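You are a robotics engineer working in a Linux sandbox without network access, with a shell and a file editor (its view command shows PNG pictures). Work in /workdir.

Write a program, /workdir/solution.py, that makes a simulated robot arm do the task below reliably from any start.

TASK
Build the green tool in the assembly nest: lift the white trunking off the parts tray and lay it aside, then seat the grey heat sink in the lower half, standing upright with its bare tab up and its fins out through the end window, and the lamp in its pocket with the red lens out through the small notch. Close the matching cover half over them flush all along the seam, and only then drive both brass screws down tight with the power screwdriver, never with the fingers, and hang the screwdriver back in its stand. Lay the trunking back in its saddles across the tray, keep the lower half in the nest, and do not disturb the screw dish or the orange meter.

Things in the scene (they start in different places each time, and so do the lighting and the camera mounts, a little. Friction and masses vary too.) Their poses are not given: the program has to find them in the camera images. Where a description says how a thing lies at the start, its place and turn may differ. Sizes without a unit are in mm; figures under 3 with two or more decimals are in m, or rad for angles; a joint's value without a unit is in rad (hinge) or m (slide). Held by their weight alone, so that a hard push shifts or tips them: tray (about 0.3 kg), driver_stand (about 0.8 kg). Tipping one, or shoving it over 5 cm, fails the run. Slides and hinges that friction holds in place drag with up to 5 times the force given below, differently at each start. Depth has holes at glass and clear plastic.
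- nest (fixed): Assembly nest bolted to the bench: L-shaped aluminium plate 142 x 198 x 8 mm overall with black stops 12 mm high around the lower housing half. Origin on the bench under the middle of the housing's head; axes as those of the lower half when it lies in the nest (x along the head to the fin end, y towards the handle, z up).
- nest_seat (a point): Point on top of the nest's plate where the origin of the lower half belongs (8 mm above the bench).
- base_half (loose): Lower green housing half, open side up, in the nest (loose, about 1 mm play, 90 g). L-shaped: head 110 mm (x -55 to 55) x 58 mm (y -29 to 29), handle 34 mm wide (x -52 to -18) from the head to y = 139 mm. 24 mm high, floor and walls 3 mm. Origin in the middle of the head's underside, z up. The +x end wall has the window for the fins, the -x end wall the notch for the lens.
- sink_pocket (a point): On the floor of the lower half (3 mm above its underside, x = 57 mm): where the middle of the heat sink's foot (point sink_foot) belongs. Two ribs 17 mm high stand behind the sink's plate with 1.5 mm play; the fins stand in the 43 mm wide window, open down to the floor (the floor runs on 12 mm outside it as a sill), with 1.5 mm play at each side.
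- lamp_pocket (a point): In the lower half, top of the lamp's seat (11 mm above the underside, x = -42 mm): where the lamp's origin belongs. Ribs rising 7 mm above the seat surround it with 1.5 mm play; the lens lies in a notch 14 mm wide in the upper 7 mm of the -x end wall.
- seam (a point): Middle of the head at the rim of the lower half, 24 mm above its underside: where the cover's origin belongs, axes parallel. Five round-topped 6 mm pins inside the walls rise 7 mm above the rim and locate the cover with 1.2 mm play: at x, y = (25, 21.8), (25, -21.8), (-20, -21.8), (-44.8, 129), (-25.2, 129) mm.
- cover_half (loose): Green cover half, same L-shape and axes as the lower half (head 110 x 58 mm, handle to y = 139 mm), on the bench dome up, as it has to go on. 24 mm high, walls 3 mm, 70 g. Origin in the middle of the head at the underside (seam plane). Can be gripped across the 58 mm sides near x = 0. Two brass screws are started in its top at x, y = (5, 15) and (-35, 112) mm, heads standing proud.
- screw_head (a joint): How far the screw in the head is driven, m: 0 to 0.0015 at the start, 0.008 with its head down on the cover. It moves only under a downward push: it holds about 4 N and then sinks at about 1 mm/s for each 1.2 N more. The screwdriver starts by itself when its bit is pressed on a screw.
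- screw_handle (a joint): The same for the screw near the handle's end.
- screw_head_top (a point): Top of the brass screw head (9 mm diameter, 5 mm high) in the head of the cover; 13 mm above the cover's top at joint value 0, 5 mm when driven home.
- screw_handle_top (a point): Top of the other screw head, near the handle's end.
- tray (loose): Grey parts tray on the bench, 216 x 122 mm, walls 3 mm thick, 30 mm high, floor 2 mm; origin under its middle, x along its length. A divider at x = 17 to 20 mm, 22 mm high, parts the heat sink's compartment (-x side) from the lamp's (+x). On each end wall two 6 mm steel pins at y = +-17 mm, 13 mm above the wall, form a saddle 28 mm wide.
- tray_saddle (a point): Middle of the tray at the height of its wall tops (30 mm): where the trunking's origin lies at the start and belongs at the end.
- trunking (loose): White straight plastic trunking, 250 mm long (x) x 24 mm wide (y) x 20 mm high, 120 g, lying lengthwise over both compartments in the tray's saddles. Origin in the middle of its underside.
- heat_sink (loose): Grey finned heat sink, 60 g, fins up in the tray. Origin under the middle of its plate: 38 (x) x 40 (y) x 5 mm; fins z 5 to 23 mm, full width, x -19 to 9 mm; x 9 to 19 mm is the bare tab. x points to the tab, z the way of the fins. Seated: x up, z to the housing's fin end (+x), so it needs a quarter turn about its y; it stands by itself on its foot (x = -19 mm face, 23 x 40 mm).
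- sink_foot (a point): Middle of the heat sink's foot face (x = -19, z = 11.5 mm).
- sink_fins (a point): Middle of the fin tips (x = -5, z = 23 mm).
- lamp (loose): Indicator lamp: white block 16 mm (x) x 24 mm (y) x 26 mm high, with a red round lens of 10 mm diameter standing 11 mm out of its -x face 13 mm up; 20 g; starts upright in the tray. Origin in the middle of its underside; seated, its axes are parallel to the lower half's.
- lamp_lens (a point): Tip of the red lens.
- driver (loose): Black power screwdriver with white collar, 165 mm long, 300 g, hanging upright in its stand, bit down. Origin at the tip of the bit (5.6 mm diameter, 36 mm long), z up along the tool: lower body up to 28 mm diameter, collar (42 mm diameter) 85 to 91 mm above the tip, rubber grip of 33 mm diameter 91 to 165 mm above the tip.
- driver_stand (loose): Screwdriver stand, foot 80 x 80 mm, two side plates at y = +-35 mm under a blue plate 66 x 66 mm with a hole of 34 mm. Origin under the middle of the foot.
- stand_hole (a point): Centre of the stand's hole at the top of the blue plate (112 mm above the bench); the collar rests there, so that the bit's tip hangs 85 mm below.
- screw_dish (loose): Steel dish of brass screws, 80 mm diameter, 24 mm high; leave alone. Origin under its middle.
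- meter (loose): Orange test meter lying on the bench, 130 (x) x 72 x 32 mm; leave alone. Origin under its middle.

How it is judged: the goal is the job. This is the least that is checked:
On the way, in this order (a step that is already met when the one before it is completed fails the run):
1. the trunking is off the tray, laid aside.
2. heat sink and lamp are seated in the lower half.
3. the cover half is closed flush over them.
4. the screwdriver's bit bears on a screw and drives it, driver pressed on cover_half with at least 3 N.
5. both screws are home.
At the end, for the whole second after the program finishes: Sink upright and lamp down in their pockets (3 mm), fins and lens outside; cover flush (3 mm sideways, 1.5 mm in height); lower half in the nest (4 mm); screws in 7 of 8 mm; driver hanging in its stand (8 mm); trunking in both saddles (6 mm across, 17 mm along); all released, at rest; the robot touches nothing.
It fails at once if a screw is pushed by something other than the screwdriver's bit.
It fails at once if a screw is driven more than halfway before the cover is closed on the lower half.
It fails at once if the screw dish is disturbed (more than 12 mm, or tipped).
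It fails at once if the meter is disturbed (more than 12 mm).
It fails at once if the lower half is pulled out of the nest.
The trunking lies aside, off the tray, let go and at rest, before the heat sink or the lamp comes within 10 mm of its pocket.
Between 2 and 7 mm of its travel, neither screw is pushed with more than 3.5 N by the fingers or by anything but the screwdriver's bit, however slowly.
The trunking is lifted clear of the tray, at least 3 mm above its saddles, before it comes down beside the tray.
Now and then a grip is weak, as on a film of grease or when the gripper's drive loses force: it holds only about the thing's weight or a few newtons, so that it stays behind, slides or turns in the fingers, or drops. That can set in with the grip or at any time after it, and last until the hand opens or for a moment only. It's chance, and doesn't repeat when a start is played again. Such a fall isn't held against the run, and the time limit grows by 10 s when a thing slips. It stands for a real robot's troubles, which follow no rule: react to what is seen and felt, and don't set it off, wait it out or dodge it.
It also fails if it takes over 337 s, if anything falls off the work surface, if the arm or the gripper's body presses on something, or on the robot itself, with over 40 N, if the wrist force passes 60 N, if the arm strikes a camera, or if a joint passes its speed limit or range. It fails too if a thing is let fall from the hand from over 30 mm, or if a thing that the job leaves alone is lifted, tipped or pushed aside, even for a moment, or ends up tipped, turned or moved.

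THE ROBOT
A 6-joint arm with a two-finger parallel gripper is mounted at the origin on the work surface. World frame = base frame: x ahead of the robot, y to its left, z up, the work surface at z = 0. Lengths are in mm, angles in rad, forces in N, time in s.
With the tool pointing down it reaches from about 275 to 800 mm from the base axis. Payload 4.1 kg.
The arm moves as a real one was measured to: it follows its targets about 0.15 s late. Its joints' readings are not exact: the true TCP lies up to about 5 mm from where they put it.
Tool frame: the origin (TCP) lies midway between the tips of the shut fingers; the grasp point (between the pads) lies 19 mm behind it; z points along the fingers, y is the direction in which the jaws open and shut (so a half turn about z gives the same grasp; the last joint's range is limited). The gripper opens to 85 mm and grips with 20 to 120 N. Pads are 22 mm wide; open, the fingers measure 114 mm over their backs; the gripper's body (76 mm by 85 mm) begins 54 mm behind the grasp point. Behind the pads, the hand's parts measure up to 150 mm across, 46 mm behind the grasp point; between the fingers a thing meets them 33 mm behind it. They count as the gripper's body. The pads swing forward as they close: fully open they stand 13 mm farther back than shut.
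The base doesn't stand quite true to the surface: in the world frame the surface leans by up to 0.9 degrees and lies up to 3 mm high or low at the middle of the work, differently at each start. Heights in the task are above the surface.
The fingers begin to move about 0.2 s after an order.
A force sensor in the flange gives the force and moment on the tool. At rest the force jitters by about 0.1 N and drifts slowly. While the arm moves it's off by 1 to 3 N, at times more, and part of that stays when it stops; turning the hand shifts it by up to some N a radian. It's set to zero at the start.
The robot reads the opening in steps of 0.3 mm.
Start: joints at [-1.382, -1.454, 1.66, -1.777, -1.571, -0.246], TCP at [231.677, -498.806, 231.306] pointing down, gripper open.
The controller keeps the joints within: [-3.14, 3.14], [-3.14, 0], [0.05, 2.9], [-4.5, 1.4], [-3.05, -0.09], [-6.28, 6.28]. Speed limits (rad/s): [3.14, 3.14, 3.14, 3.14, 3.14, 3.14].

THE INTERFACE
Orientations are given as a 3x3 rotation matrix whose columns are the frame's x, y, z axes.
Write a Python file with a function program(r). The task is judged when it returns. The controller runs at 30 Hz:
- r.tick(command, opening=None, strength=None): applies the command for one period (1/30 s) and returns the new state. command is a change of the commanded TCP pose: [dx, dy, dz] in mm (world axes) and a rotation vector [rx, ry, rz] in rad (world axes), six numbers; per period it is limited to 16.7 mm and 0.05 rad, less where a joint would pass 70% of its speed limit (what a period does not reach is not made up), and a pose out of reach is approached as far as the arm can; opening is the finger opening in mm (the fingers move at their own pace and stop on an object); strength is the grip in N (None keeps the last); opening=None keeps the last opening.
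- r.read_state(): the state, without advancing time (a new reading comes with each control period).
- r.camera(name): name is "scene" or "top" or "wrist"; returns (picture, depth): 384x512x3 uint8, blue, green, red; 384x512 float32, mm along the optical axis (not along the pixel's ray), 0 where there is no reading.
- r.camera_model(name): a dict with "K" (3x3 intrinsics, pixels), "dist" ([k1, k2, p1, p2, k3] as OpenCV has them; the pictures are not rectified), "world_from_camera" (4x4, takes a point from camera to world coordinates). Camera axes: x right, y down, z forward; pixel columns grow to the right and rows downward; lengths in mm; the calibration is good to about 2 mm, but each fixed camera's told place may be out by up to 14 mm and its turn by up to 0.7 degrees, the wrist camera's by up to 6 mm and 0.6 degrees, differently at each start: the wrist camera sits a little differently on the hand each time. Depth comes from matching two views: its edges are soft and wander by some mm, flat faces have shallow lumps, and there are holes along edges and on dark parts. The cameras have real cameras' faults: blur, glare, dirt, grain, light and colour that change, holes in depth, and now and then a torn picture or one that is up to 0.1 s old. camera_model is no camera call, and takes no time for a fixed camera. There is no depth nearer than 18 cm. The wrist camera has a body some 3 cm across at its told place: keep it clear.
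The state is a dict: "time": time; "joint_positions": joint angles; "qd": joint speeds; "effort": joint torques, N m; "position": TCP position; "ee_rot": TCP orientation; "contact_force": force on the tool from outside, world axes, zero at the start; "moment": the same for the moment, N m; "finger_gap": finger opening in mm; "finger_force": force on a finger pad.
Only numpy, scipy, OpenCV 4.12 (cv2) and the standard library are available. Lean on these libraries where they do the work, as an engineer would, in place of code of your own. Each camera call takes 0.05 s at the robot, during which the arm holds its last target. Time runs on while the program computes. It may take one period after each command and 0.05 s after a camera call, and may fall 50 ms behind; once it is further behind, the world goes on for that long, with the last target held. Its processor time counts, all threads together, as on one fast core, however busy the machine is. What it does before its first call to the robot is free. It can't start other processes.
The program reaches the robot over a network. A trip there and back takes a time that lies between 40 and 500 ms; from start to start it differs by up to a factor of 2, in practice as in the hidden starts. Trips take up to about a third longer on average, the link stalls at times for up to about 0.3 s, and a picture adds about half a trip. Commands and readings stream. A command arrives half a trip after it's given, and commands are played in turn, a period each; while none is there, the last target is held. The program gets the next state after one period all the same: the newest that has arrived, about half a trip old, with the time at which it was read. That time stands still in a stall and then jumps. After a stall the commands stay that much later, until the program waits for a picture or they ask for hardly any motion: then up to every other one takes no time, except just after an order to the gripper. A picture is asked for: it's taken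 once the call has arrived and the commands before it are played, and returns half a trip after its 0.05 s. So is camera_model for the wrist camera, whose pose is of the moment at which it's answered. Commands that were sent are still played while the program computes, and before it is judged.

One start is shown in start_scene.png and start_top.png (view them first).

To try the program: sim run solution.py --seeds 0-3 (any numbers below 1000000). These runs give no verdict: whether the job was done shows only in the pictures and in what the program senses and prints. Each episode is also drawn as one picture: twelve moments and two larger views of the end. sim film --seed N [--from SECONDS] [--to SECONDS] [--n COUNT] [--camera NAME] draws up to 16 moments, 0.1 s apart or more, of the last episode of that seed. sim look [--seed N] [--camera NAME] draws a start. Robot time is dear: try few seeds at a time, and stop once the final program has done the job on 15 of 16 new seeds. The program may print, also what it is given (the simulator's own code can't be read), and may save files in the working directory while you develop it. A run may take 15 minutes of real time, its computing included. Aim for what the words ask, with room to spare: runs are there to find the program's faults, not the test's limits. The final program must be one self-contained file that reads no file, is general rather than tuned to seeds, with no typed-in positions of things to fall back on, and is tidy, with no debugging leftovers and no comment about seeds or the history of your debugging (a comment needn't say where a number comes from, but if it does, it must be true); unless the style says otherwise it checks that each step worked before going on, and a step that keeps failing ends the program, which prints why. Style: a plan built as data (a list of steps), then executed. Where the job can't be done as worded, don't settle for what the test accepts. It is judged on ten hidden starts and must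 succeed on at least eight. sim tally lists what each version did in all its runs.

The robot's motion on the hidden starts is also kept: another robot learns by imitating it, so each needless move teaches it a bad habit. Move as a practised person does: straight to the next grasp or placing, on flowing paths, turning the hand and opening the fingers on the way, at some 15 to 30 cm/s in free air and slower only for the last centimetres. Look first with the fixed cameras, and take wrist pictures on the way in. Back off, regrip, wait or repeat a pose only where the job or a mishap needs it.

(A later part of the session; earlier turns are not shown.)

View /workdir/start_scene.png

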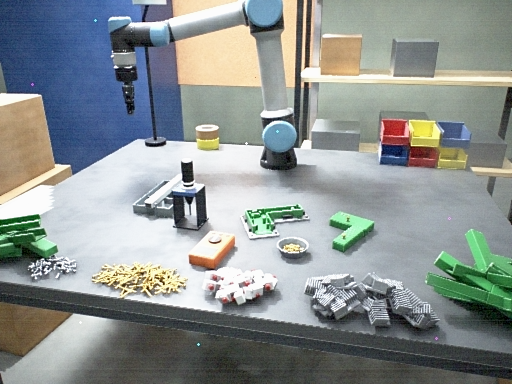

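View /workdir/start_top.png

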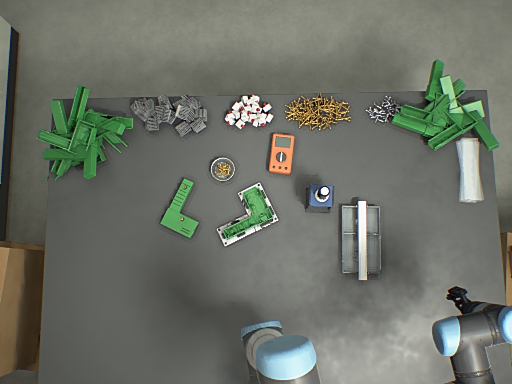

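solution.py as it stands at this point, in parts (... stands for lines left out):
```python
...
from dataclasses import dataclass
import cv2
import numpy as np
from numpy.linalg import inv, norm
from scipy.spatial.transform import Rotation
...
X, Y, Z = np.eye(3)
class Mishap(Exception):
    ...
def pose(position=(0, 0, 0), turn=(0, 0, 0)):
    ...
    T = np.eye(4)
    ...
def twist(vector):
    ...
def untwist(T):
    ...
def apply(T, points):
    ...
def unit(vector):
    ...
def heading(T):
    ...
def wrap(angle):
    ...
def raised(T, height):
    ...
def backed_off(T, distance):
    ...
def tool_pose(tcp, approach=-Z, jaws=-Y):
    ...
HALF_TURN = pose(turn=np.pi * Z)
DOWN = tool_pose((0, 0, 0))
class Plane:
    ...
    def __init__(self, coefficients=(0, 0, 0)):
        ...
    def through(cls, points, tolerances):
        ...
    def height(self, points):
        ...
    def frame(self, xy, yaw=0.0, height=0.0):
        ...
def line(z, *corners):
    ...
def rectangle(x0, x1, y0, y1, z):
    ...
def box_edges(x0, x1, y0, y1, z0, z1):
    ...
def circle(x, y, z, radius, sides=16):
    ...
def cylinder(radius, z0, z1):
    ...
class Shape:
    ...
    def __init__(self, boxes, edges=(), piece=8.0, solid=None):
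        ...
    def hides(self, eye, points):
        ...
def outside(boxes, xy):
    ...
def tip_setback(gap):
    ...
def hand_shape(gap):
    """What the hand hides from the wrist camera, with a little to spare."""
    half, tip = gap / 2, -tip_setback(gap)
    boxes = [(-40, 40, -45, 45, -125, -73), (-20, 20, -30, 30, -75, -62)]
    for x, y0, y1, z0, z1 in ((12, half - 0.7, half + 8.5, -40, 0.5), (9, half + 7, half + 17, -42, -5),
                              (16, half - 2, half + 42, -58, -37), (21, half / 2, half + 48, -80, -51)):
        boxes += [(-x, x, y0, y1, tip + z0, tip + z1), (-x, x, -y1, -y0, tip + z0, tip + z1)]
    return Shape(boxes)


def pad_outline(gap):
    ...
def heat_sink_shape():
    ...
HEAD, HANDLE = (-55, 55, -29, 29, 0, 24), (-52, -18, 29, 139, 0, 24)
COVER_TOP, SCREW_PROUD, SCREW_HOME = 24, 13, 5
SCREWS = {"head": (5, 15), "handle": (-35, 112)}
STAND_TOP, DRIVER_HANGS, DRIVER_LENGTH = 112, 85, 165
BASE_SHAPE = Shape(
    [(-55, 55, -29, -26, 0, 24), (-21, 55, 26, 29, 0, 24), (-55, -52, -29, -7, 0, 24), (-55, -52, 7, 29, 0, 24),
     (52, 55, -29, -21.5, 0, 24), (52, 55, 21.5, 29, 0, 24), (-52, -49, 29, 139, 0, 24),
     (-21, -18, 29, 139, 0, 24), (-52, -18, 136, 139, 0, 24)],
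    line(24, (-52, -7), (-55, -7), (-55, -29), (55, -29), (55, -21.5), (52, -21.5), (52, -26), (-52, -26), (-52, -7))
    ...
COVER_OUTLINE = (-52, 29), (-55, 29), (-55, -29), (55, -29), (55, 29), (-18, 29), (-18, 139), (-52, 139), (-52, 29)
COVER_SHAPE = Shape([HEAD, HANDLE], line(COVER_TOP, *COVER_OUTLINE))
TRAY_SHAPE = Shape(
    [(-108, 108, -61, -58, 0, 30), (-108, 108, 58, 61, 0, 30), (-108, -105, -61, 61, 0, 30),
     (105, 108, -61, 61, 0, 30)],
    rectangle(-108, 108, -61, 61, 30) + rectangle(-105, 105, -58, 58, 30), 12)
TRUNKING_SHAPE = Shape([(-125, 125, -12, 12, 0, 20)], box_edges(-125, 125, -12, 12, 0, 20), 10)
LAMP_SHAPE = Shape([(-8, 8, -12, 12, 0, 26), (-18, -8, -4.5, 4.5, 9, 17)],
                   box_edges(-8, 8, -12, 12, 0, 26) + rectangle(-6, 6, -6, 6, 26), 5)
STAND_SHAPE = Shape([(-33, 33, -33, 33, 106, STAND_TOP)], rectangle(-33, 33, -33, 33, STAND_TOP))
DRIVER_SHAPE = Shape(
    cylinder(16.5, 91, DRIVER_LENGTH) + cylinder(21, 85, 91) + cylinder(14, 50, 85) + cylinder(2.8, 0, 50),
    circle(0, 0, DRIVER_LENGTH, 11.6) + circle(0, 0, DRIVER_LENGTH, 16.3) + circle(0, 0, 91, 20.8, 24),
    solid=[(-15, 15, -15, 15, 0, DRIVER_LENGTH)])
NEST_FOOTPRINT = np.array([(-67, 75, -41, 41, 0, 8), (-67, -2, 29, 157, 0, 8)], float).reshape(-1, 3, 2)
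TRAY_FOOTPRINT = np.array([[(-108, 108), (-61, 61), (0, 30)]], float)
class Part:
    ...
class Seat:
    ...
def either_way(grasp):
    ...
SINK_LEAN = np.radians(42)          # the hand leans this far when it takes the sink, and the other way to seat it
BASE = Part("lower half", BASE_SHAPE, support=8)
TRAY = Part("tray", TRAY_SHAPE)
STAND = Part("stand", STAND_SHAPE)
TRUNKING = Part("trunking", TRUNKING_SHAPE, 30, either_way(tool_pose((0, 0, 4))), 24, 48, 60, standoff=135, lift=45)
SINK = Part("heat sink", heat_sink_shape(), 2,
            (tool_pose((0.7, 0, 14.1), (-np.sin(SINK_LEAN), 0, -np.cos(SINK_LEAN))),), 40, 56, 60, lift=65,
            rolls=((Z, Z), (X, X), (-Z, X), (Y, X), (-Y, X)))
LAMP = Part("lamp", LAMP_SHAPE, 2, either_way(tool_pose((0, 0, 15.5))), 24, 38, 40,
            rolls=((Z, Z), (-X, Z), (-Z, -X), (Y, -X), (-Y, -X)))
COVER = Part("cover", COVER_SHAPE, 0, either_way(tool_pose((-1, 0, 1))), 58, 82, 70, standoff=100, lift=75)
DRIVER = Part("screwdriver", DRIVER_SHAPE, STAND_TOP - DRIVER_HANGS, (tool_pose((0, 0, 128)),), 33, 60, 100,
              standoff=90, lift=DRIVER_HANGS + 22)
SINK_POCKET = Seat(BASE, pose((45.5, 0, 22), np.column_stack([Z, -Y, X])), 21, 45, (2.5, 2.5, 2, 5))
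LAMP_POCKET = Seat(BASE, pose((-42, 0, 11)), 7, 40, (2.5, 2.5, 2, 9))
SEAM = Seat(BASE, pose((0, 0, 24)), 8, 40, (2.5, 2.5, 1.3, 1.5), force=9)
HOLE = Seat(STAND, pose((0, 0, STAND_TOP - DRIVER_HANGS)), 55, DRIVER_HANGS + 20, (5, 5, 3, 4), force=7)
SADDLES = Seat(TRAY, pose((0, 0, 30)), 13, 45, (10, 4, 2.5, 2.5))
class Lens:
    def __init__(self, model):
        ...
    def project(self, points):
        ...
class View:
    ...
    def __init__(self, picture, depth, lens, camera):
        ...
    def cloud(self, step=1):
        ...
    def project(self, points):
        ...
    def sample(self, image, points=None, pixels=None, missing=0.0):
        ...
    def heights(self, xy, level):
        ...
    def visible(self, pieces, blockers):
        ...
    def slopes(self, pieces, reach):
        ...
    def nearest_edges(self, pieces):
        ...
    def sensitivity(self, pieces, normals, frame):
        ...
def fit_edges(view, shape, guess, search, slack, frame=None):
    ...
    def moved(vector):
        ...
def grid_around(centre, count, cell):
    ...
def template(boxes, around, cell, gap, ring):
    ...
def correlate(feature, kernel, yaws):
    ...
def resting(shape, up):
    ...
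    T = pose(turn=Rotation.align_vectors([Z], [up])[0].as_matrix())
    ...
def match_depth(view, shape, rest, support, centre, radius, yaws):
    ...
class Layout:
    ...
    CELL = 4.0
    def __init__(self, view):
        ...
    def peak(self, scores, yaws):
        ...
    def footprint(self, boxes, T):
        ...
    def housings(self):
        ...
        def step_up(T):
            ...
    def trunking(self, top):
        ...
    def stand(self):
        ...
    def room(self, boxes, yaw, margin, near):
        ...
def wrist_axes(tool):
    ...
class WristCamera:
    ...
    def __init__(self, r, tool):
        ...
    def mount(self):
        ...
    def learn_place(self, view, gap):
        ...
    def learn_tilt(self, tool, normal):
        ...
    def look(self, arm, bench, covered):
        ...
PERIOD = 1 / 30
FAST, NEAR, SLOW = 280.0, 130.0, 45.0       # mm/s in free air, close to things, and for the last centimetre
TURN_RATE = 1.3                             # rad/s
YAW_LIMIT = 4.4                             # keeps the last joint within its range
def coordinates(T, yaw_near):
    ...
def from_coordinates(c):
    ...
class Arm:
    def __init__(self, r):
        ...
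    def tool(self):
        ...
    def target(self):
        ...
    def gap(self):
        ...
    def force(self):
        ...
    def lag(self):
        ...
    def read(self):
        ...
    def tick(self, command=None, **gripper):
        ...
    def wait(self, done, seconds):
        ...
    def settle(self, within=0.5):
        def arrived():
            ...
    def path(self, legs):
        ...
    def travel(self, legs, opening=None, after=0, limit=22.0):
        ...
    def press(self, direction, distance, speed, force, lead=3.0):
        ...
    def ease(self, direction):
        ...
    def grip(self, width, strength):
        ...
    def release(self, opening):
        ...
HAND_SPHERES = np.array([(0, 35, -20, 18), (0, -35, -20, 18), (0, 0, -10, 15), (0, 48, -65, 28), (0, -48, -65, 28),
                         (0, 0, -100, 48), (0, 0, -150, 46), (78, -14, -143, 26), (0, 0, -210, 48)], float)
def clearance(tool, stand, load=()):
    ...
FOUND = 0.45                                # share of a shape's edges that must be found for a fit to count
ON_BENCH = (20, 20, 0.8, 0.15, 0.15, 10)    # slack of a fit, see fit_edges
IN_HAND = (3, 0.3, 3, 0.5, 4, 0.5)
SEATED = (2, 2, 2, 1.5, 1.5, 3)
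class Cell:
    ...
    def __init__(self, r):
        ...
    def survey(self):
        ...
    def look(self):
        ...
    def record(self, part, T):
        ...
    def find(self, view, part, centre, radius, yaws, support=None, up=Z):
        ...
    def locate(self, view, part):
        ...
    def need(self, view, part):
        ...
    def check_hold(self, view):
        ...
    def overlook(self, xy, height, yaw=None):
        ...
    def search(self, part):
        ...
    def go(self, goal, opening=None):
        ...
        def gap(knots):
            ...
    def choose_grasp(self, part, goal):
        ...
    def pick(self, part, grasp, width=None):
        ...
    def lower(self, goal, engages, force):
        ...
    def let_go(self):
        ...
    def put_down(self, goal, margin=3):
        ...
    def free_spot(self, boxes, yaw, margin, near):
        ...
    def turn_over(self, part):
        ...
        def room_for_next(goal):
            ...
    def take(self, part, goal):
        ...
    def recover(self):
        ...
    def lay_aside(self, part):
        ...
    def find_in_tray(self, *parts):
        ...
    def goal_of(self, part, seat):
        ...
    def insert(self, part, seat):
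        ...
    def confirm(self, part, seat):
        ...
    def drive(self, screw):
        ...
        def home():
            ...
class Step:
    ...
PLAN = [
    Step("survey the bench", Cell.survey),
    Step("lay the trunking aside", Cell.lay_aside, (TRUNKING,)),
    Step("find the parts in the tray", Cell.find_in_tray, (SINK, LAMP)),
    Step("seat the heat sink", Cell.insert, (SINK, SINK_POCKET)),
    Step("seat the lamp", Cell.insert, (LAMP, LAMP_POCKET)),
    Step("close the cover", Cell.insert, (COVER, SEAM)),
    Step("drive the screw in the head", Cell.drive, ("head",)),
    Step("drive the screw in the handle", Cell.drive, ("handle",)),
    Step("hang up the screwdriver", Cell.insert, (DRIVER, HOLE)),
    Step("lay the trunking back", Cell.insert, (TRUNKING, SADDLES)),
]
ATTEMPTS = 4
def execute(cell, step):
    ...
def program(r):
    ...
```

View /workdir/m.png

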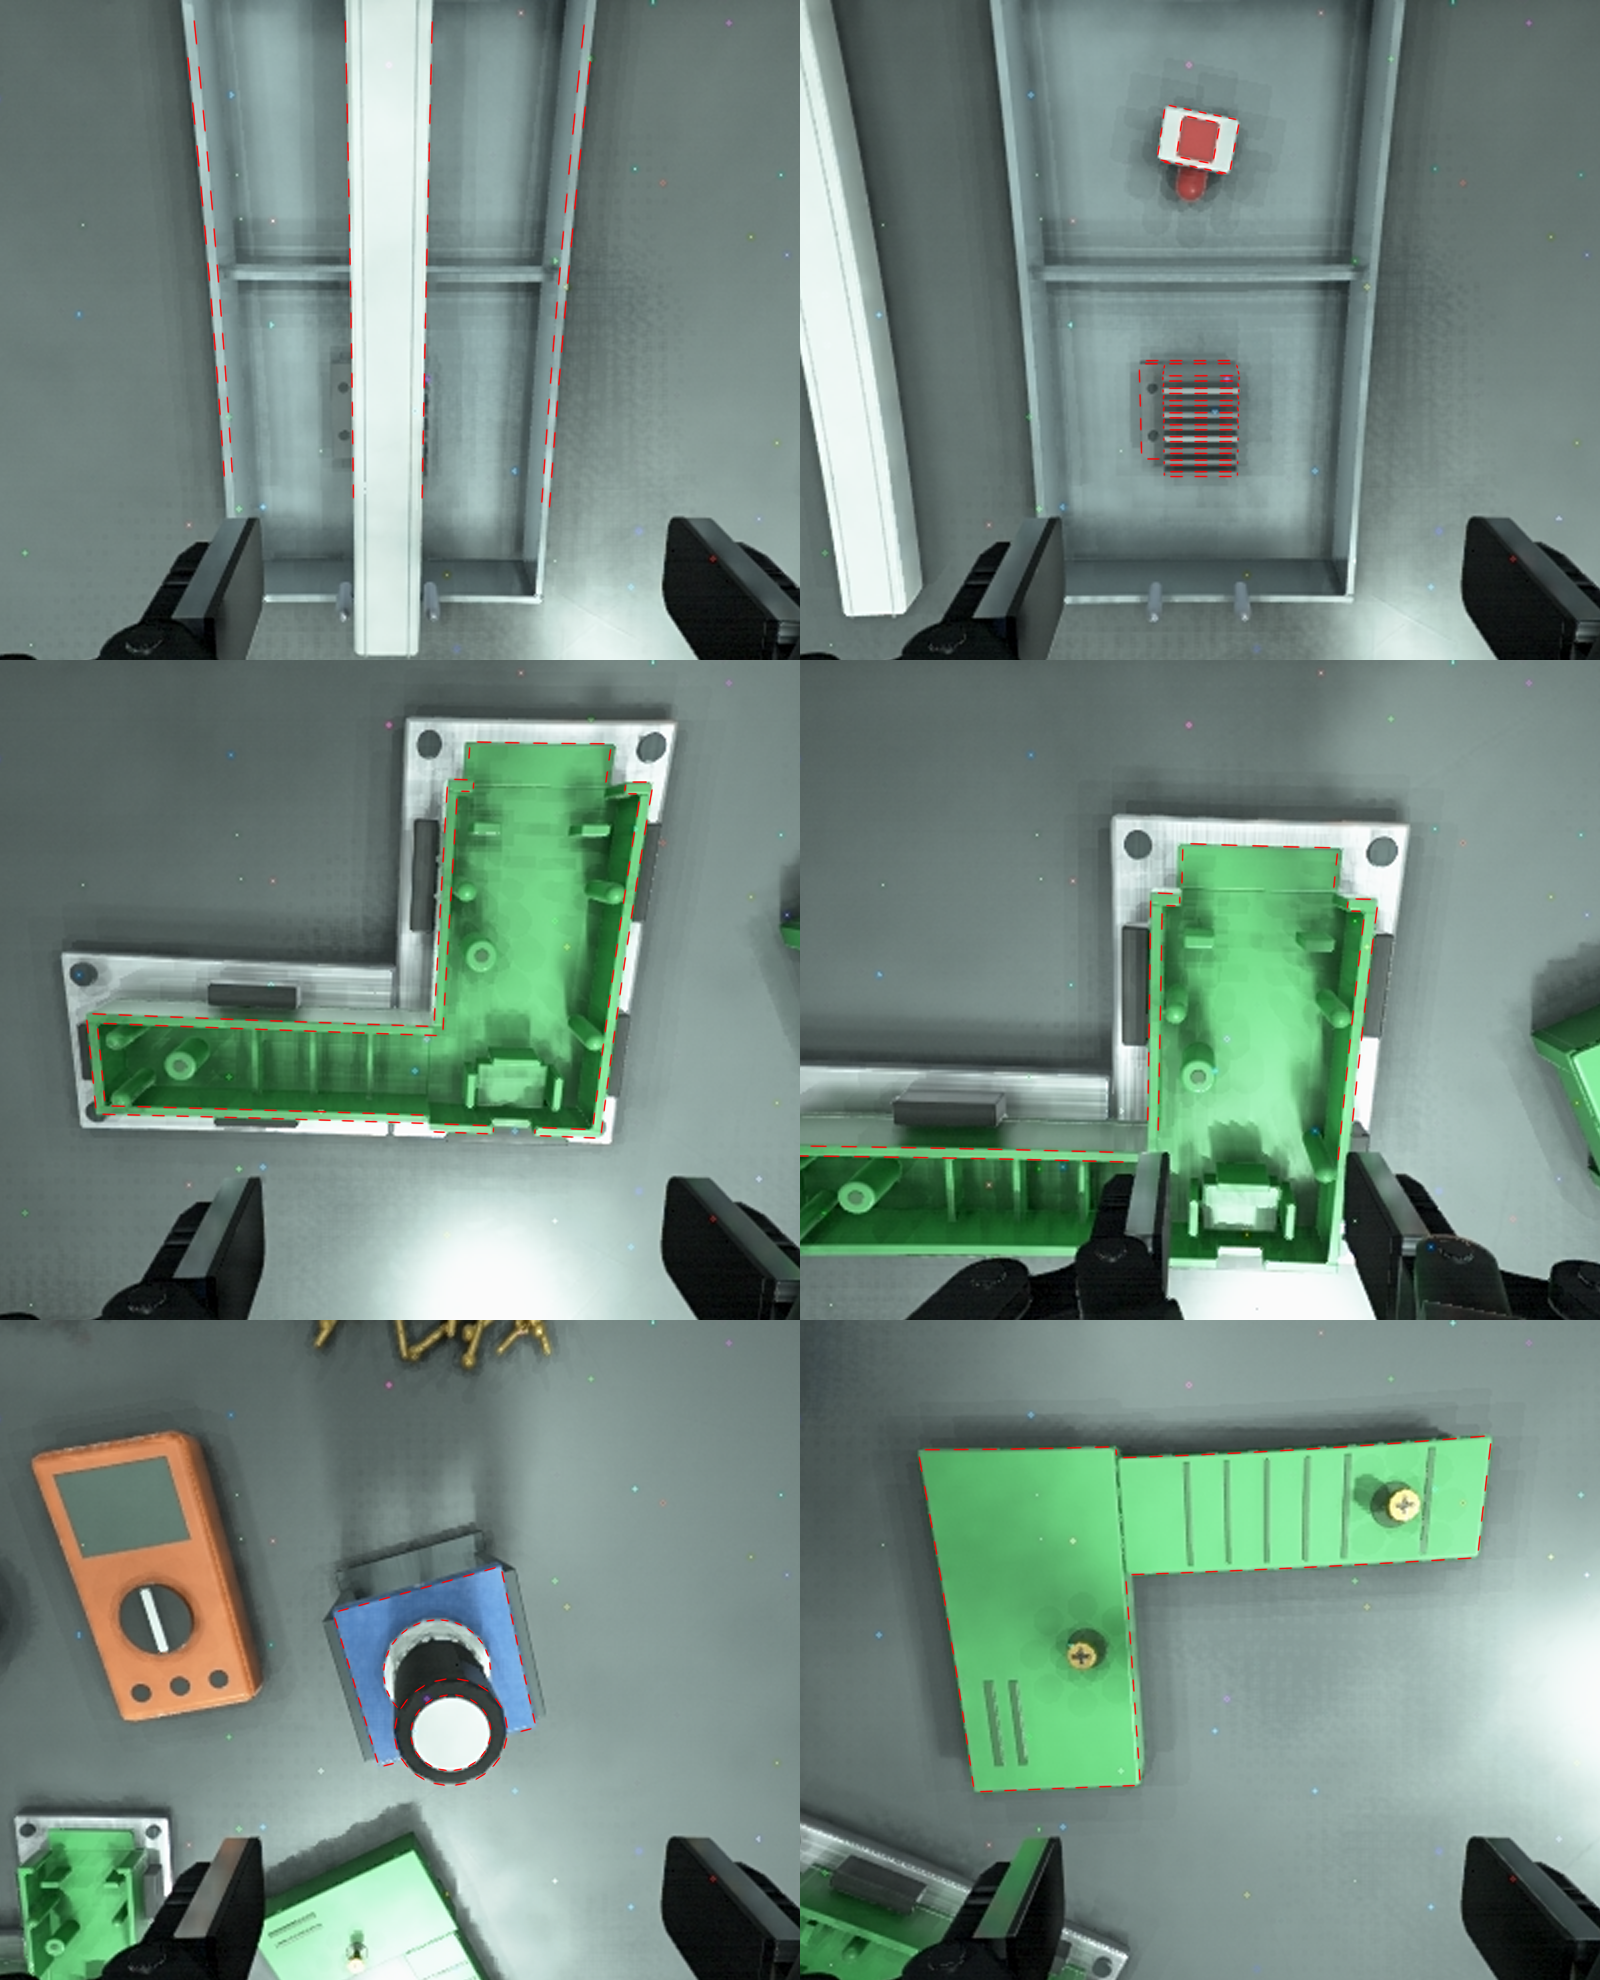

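```bash
cd /workdir; python3 - <<'E'
s=open('solution.py').read()
s=s.replace("boxes = [(-40, 40, -45, 45, -125, -73), (-20, 20, -30, 30, -75, -62)]","boxes = [(-16, 16, -40, 40, -125, -72)]")
open('solution.py','w').write(s)
E
cat >> t_off.py <<'E'
    if k=='cover':
        T=c.poses[COVER];P,ok=v.cloud();h=v.bench.height(P);L=apply(inv(T),P)
        for n,b in dict(head=(-45,45,-22,5),handle=(-47,-23,40,100),s1=(3,7,13,17),s2=(-37,-33,110,114)).items():
            m=ok&(L[...,0]>b[0])&(L[...,0]<b[1])&(L[...,1]>b[2])&(L[...,1]<b[3]);print(n,np.percentile(h[m],[20,50,80]))
        Tb=raised(T,-v.bench.height(T[:3,3]));Tb=_fe(v,COVER_SHAPE,Tb,{0:2,1:2,5:1},(5,5,.001,.001,.001,2))[0]
        pc=apply(Tb,COVER_SHAPE.pieces);ms,st,nr=v.nearest_edges(pc);J=v.sensitivity(pc,nr,Tb)
        for p,a,j in zip(COVER_SHAPE.pieces,ms,J):
            ax=np.argmax(abs(j[:2]));print(p.mean(0)[:2],'xy'[ax],round(a/j[ax],2),end=' | ')
        cv2.imwrite('m1.png',cv2.resize(S['im'][40:250,110:420],None,fx=5,fy=5,interpolation=cv2.INTER_CUBIC))
    if k=='stand':
        T=c.poses[DRIVER];P,ok=v.cloud();h=v.bench.height(P);L=apply(inv(T),P);R=norm(L[...,:2],axis=2)
        print('cap',np.percentile(h[ok&(R<9)&(h>170)],[20,50,80]),'ring',np.percentile(h[ok&(R>13)&(R<15)&(h>170)],[20,50,80]),'plate',np.percentile(h[ok&(R>25)&(R<30)&(h>90)],[20,50,80]))
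E
python3 t_off.py | tail -32
```

View /workdir/m1.png

```text
  File "/workdir/t_off.py", line 40
    if k=='cover':
IndentationError: unexpected indent
```

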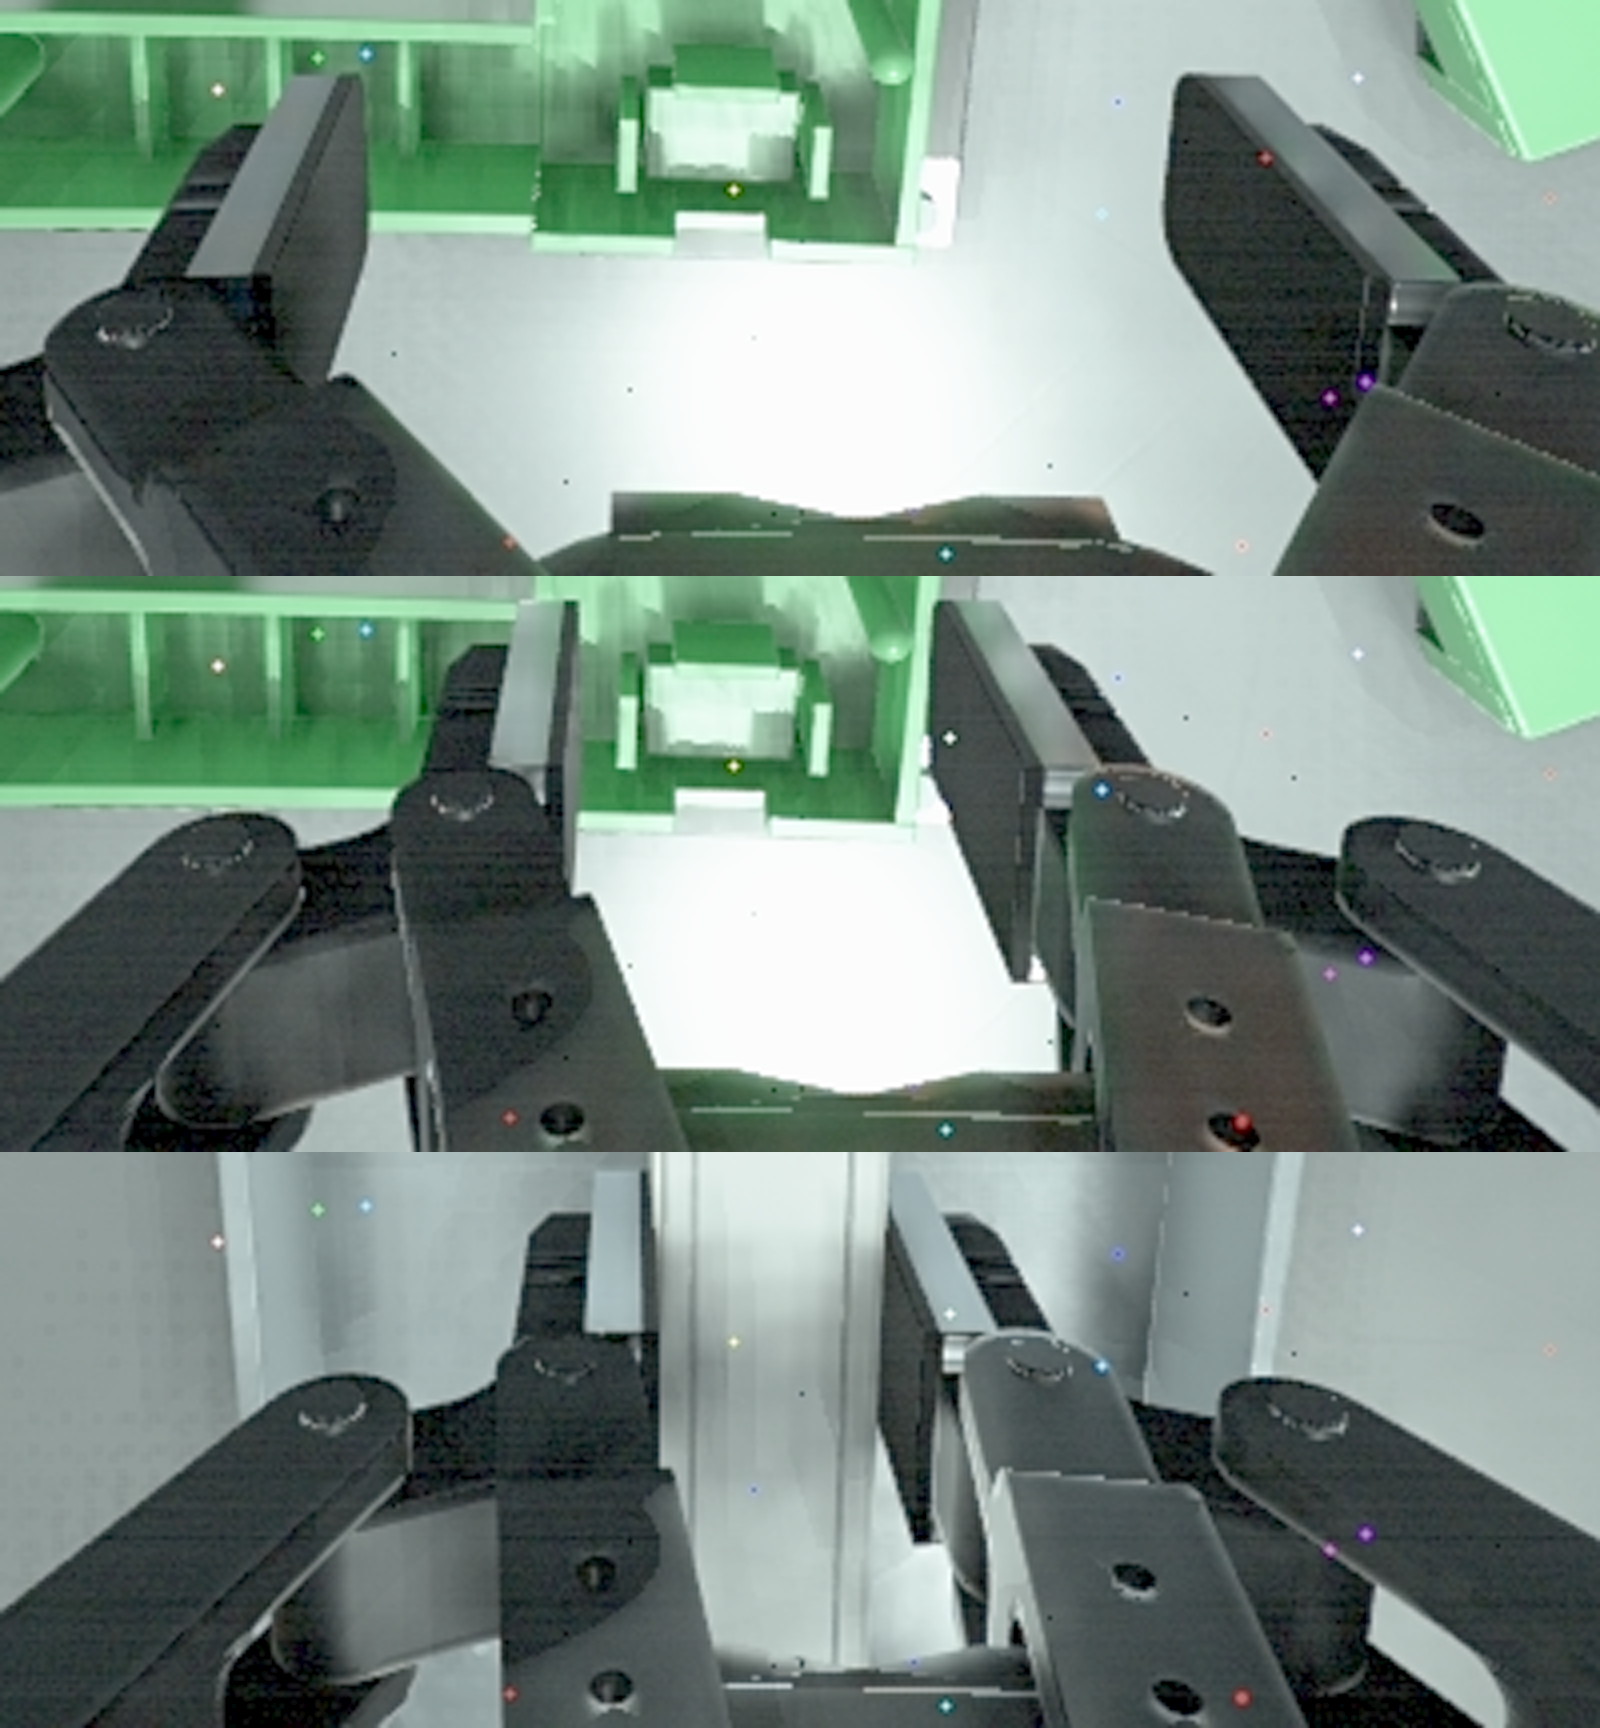

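```bash
cd /workdir; sed -i "/^cv2.imwrite('m.png'/d" t_off.py; python3 t_off.py | tail -34
```

```text
tray 0.076 [-0.015  0.052] [ 1.071  0.358  4.192  0.001 -0.001 -0.255]
   depth 0.64 0.404
   fit 0.78 [ 0.185  0.727 -0.572 -0.031  0.009 -0.733] [484.805 379.318   8.031] 89.3 0.038
heat sink 1.4237174987792969
   depth 0.83 0.328
   fit 0.99 [ 0.582 -0.861 -0.501 -0.001 -0.043  0.674] [583.923 374.169   7.587] -11.3 0.021
lamp 1.8215551376342773
   fit 0.89 [-0.051 -0.004  0.012  0.    -0.001 -0.074] [1.02  0.354 4.204] -0.3 0.029
nest 0.073 [0.004 0.133] [ 1.056  0.357  4.196  0.001 -0.001 -0.277]
   depth 0.64 0.239
   fit 0.92 [-1.058 -0.614 -0.866 -0.038  0.001  0.663] [511.856  38.47   13.712] -2.3 0.081
lower half True
nest_lo40 0.037 [0.004 0.138] [ 1.056  0.357  4.196  0.001 -0.001 -0.277]
   fit 0.88 [ 0.088 -0.025  0.236 -0.085  0.032  0.032] [511.944  38.442  13.948] -2.3 0.062
lower half True
   fit 0.93 [ 0.008  0.017 -0.003  0.001 -0.    -0.015] [1.065 0.373 4.192] -0.3 0.022
stand 0.07 [0.009 0.141] [ 1.059  0.361  4.195  0.001 -0.001 -0.281]
   depth 0.76 0.043
   fit 0.67 [-2.563 -2.53  -1.123  0.078 -0.062  0.104] [ 697.29  -154.064   32.978] 0.1 0.026
screwdriver True
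   depth 0.46 0.086
   fit 0.94 [-4.639  4.321 -1.526  0.003 -0.016 -0.185] [ 696.252 -154.563    5.581] 14.8 0.025
stand True
cap [192.02  192.542 193.081] ring [190.548 191.167 191.762] plate [111.118 111.712 112.304]
   fit 0.96 [-0.151 -0.018  0.164  0.    -0.    -0.023] [0.907 0.344 4.359] -0.3 0.024
cover 0.074 [-0.1    0.162] [ 1.022  0.357  4.234  0.001 -0.001 -0.286]
   depth 0.92 0.202
   fit 0.95 [ 0.189  0.965 -2.401  0.049  0.018  0.371] [ 520.899 -113.806    4.672] 116.9 0.045
cover True
head [23.487 24.055 24.638]
handle [23.573 24.165 24.771]
s1 [36.289 36.86  37.296]
s2 [35.791 36.511 37.132]
[-53.5  29. ] y -0.89 | [-55.     24.857] x 0.35 | [-55.     16.571] x 0.24 | [-55.      8.286] x 0.29 | [-55.   0.] x 0.34 | [-55.     -8.286] x 0.02 | [-55.    -16.571] x 0.04 | [-55.    -24.857] x 0.06 | [-51.071 -29.   ] y 0.07 | [-43.214 -29.   ] y 0.1 | [-35.357 -29.   ] y 0.06 | [-27.5 -29. ] y 0.07 | [-19.643 -29.   ] y 0.11 | [-11.786 -29.   ] y 0.07 | [ -3.929 -29.   ] y 0.08 | [  3.929 -29.   ] y 0.13 | [ 11.786 -29.   ] y 0.16 | [ 19.643 -29.   ] y 0.12 | [ 27.5 -29. ] y 0.06 | [ 35.357 -29.   ] y 0.12 | [ 43.214 -29.   ] y 0.09 | [ 51.071 -29.   ] y 0.13 | [ 55.    -24.857] x -1.0 | [ 55.    -16.571] x -1.11 | [55.    -8.286] x -1.05 | [55. -0.] x -1.15 | [55.     8.286] x -1.06 | [55.    16.571] x -1.17 | [55.    24.857] x -1.15 | [50.944 29.   ] y -0.81 | [42.833 29.   ] y -1.03 | [34.722 29.   ] y -0.98 | [26.611 29.   ] y -0.84 | [18.5 29. ] y -0.98 | [10.389 29.   ] y -1.03 | [ 2.278 29.   ] y -0.35 | [-5.833 29.   ] y -0.29 | [-13.944  29.   ] y -0.08 | [-18.     32.929] x -0.27 | [-18.     40.786] x -0.36 | [-18.     48.643] x -0.35 | [-18.   56.5] x -0.35 | [-18.     64.357] x -0.33 | [-18.     72.214] x -0.37 | [-18.     80.071] x -0.34 | [-18.     87.929] x -0.36 | [-18.     95.786] x -0.43 | [-18.    103.643] x -0.39 | [-18.  111.5] x -0.37 | [-18.    119.357] x -0.46 | [-18.    127.214] x -0.56 | [-18.    135.071] x -0.58 | [-22.25 139.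  ] y -0.22 | [-30.75 139.  ] y -0.3 | [-39.25 139.  ] y 0.71 | [-47.75 139.  ] y 0.98 | [-52.    135.071] x 0.54 | [-52.    127.214] x 0.35 | [-52.    119.357] x 0.19 | [-52.  111.5] x 0.15 | [-52.    103.643] x 0.08 | [-52.     95.786] x 0.15 | [-52.     87.929] x 0.1 | [-52.     80.071] x 0.14 | [-52.     72.214] x 0.16 | [-52.     64.357] x 0.16 | [-52.   56.5] x 0.11 | [-52.     48.643] x 0.17 | [-52.     40.786] x 0.07 | [-52.     32.929] x 0.13 |
```

View /workdir/m1.png

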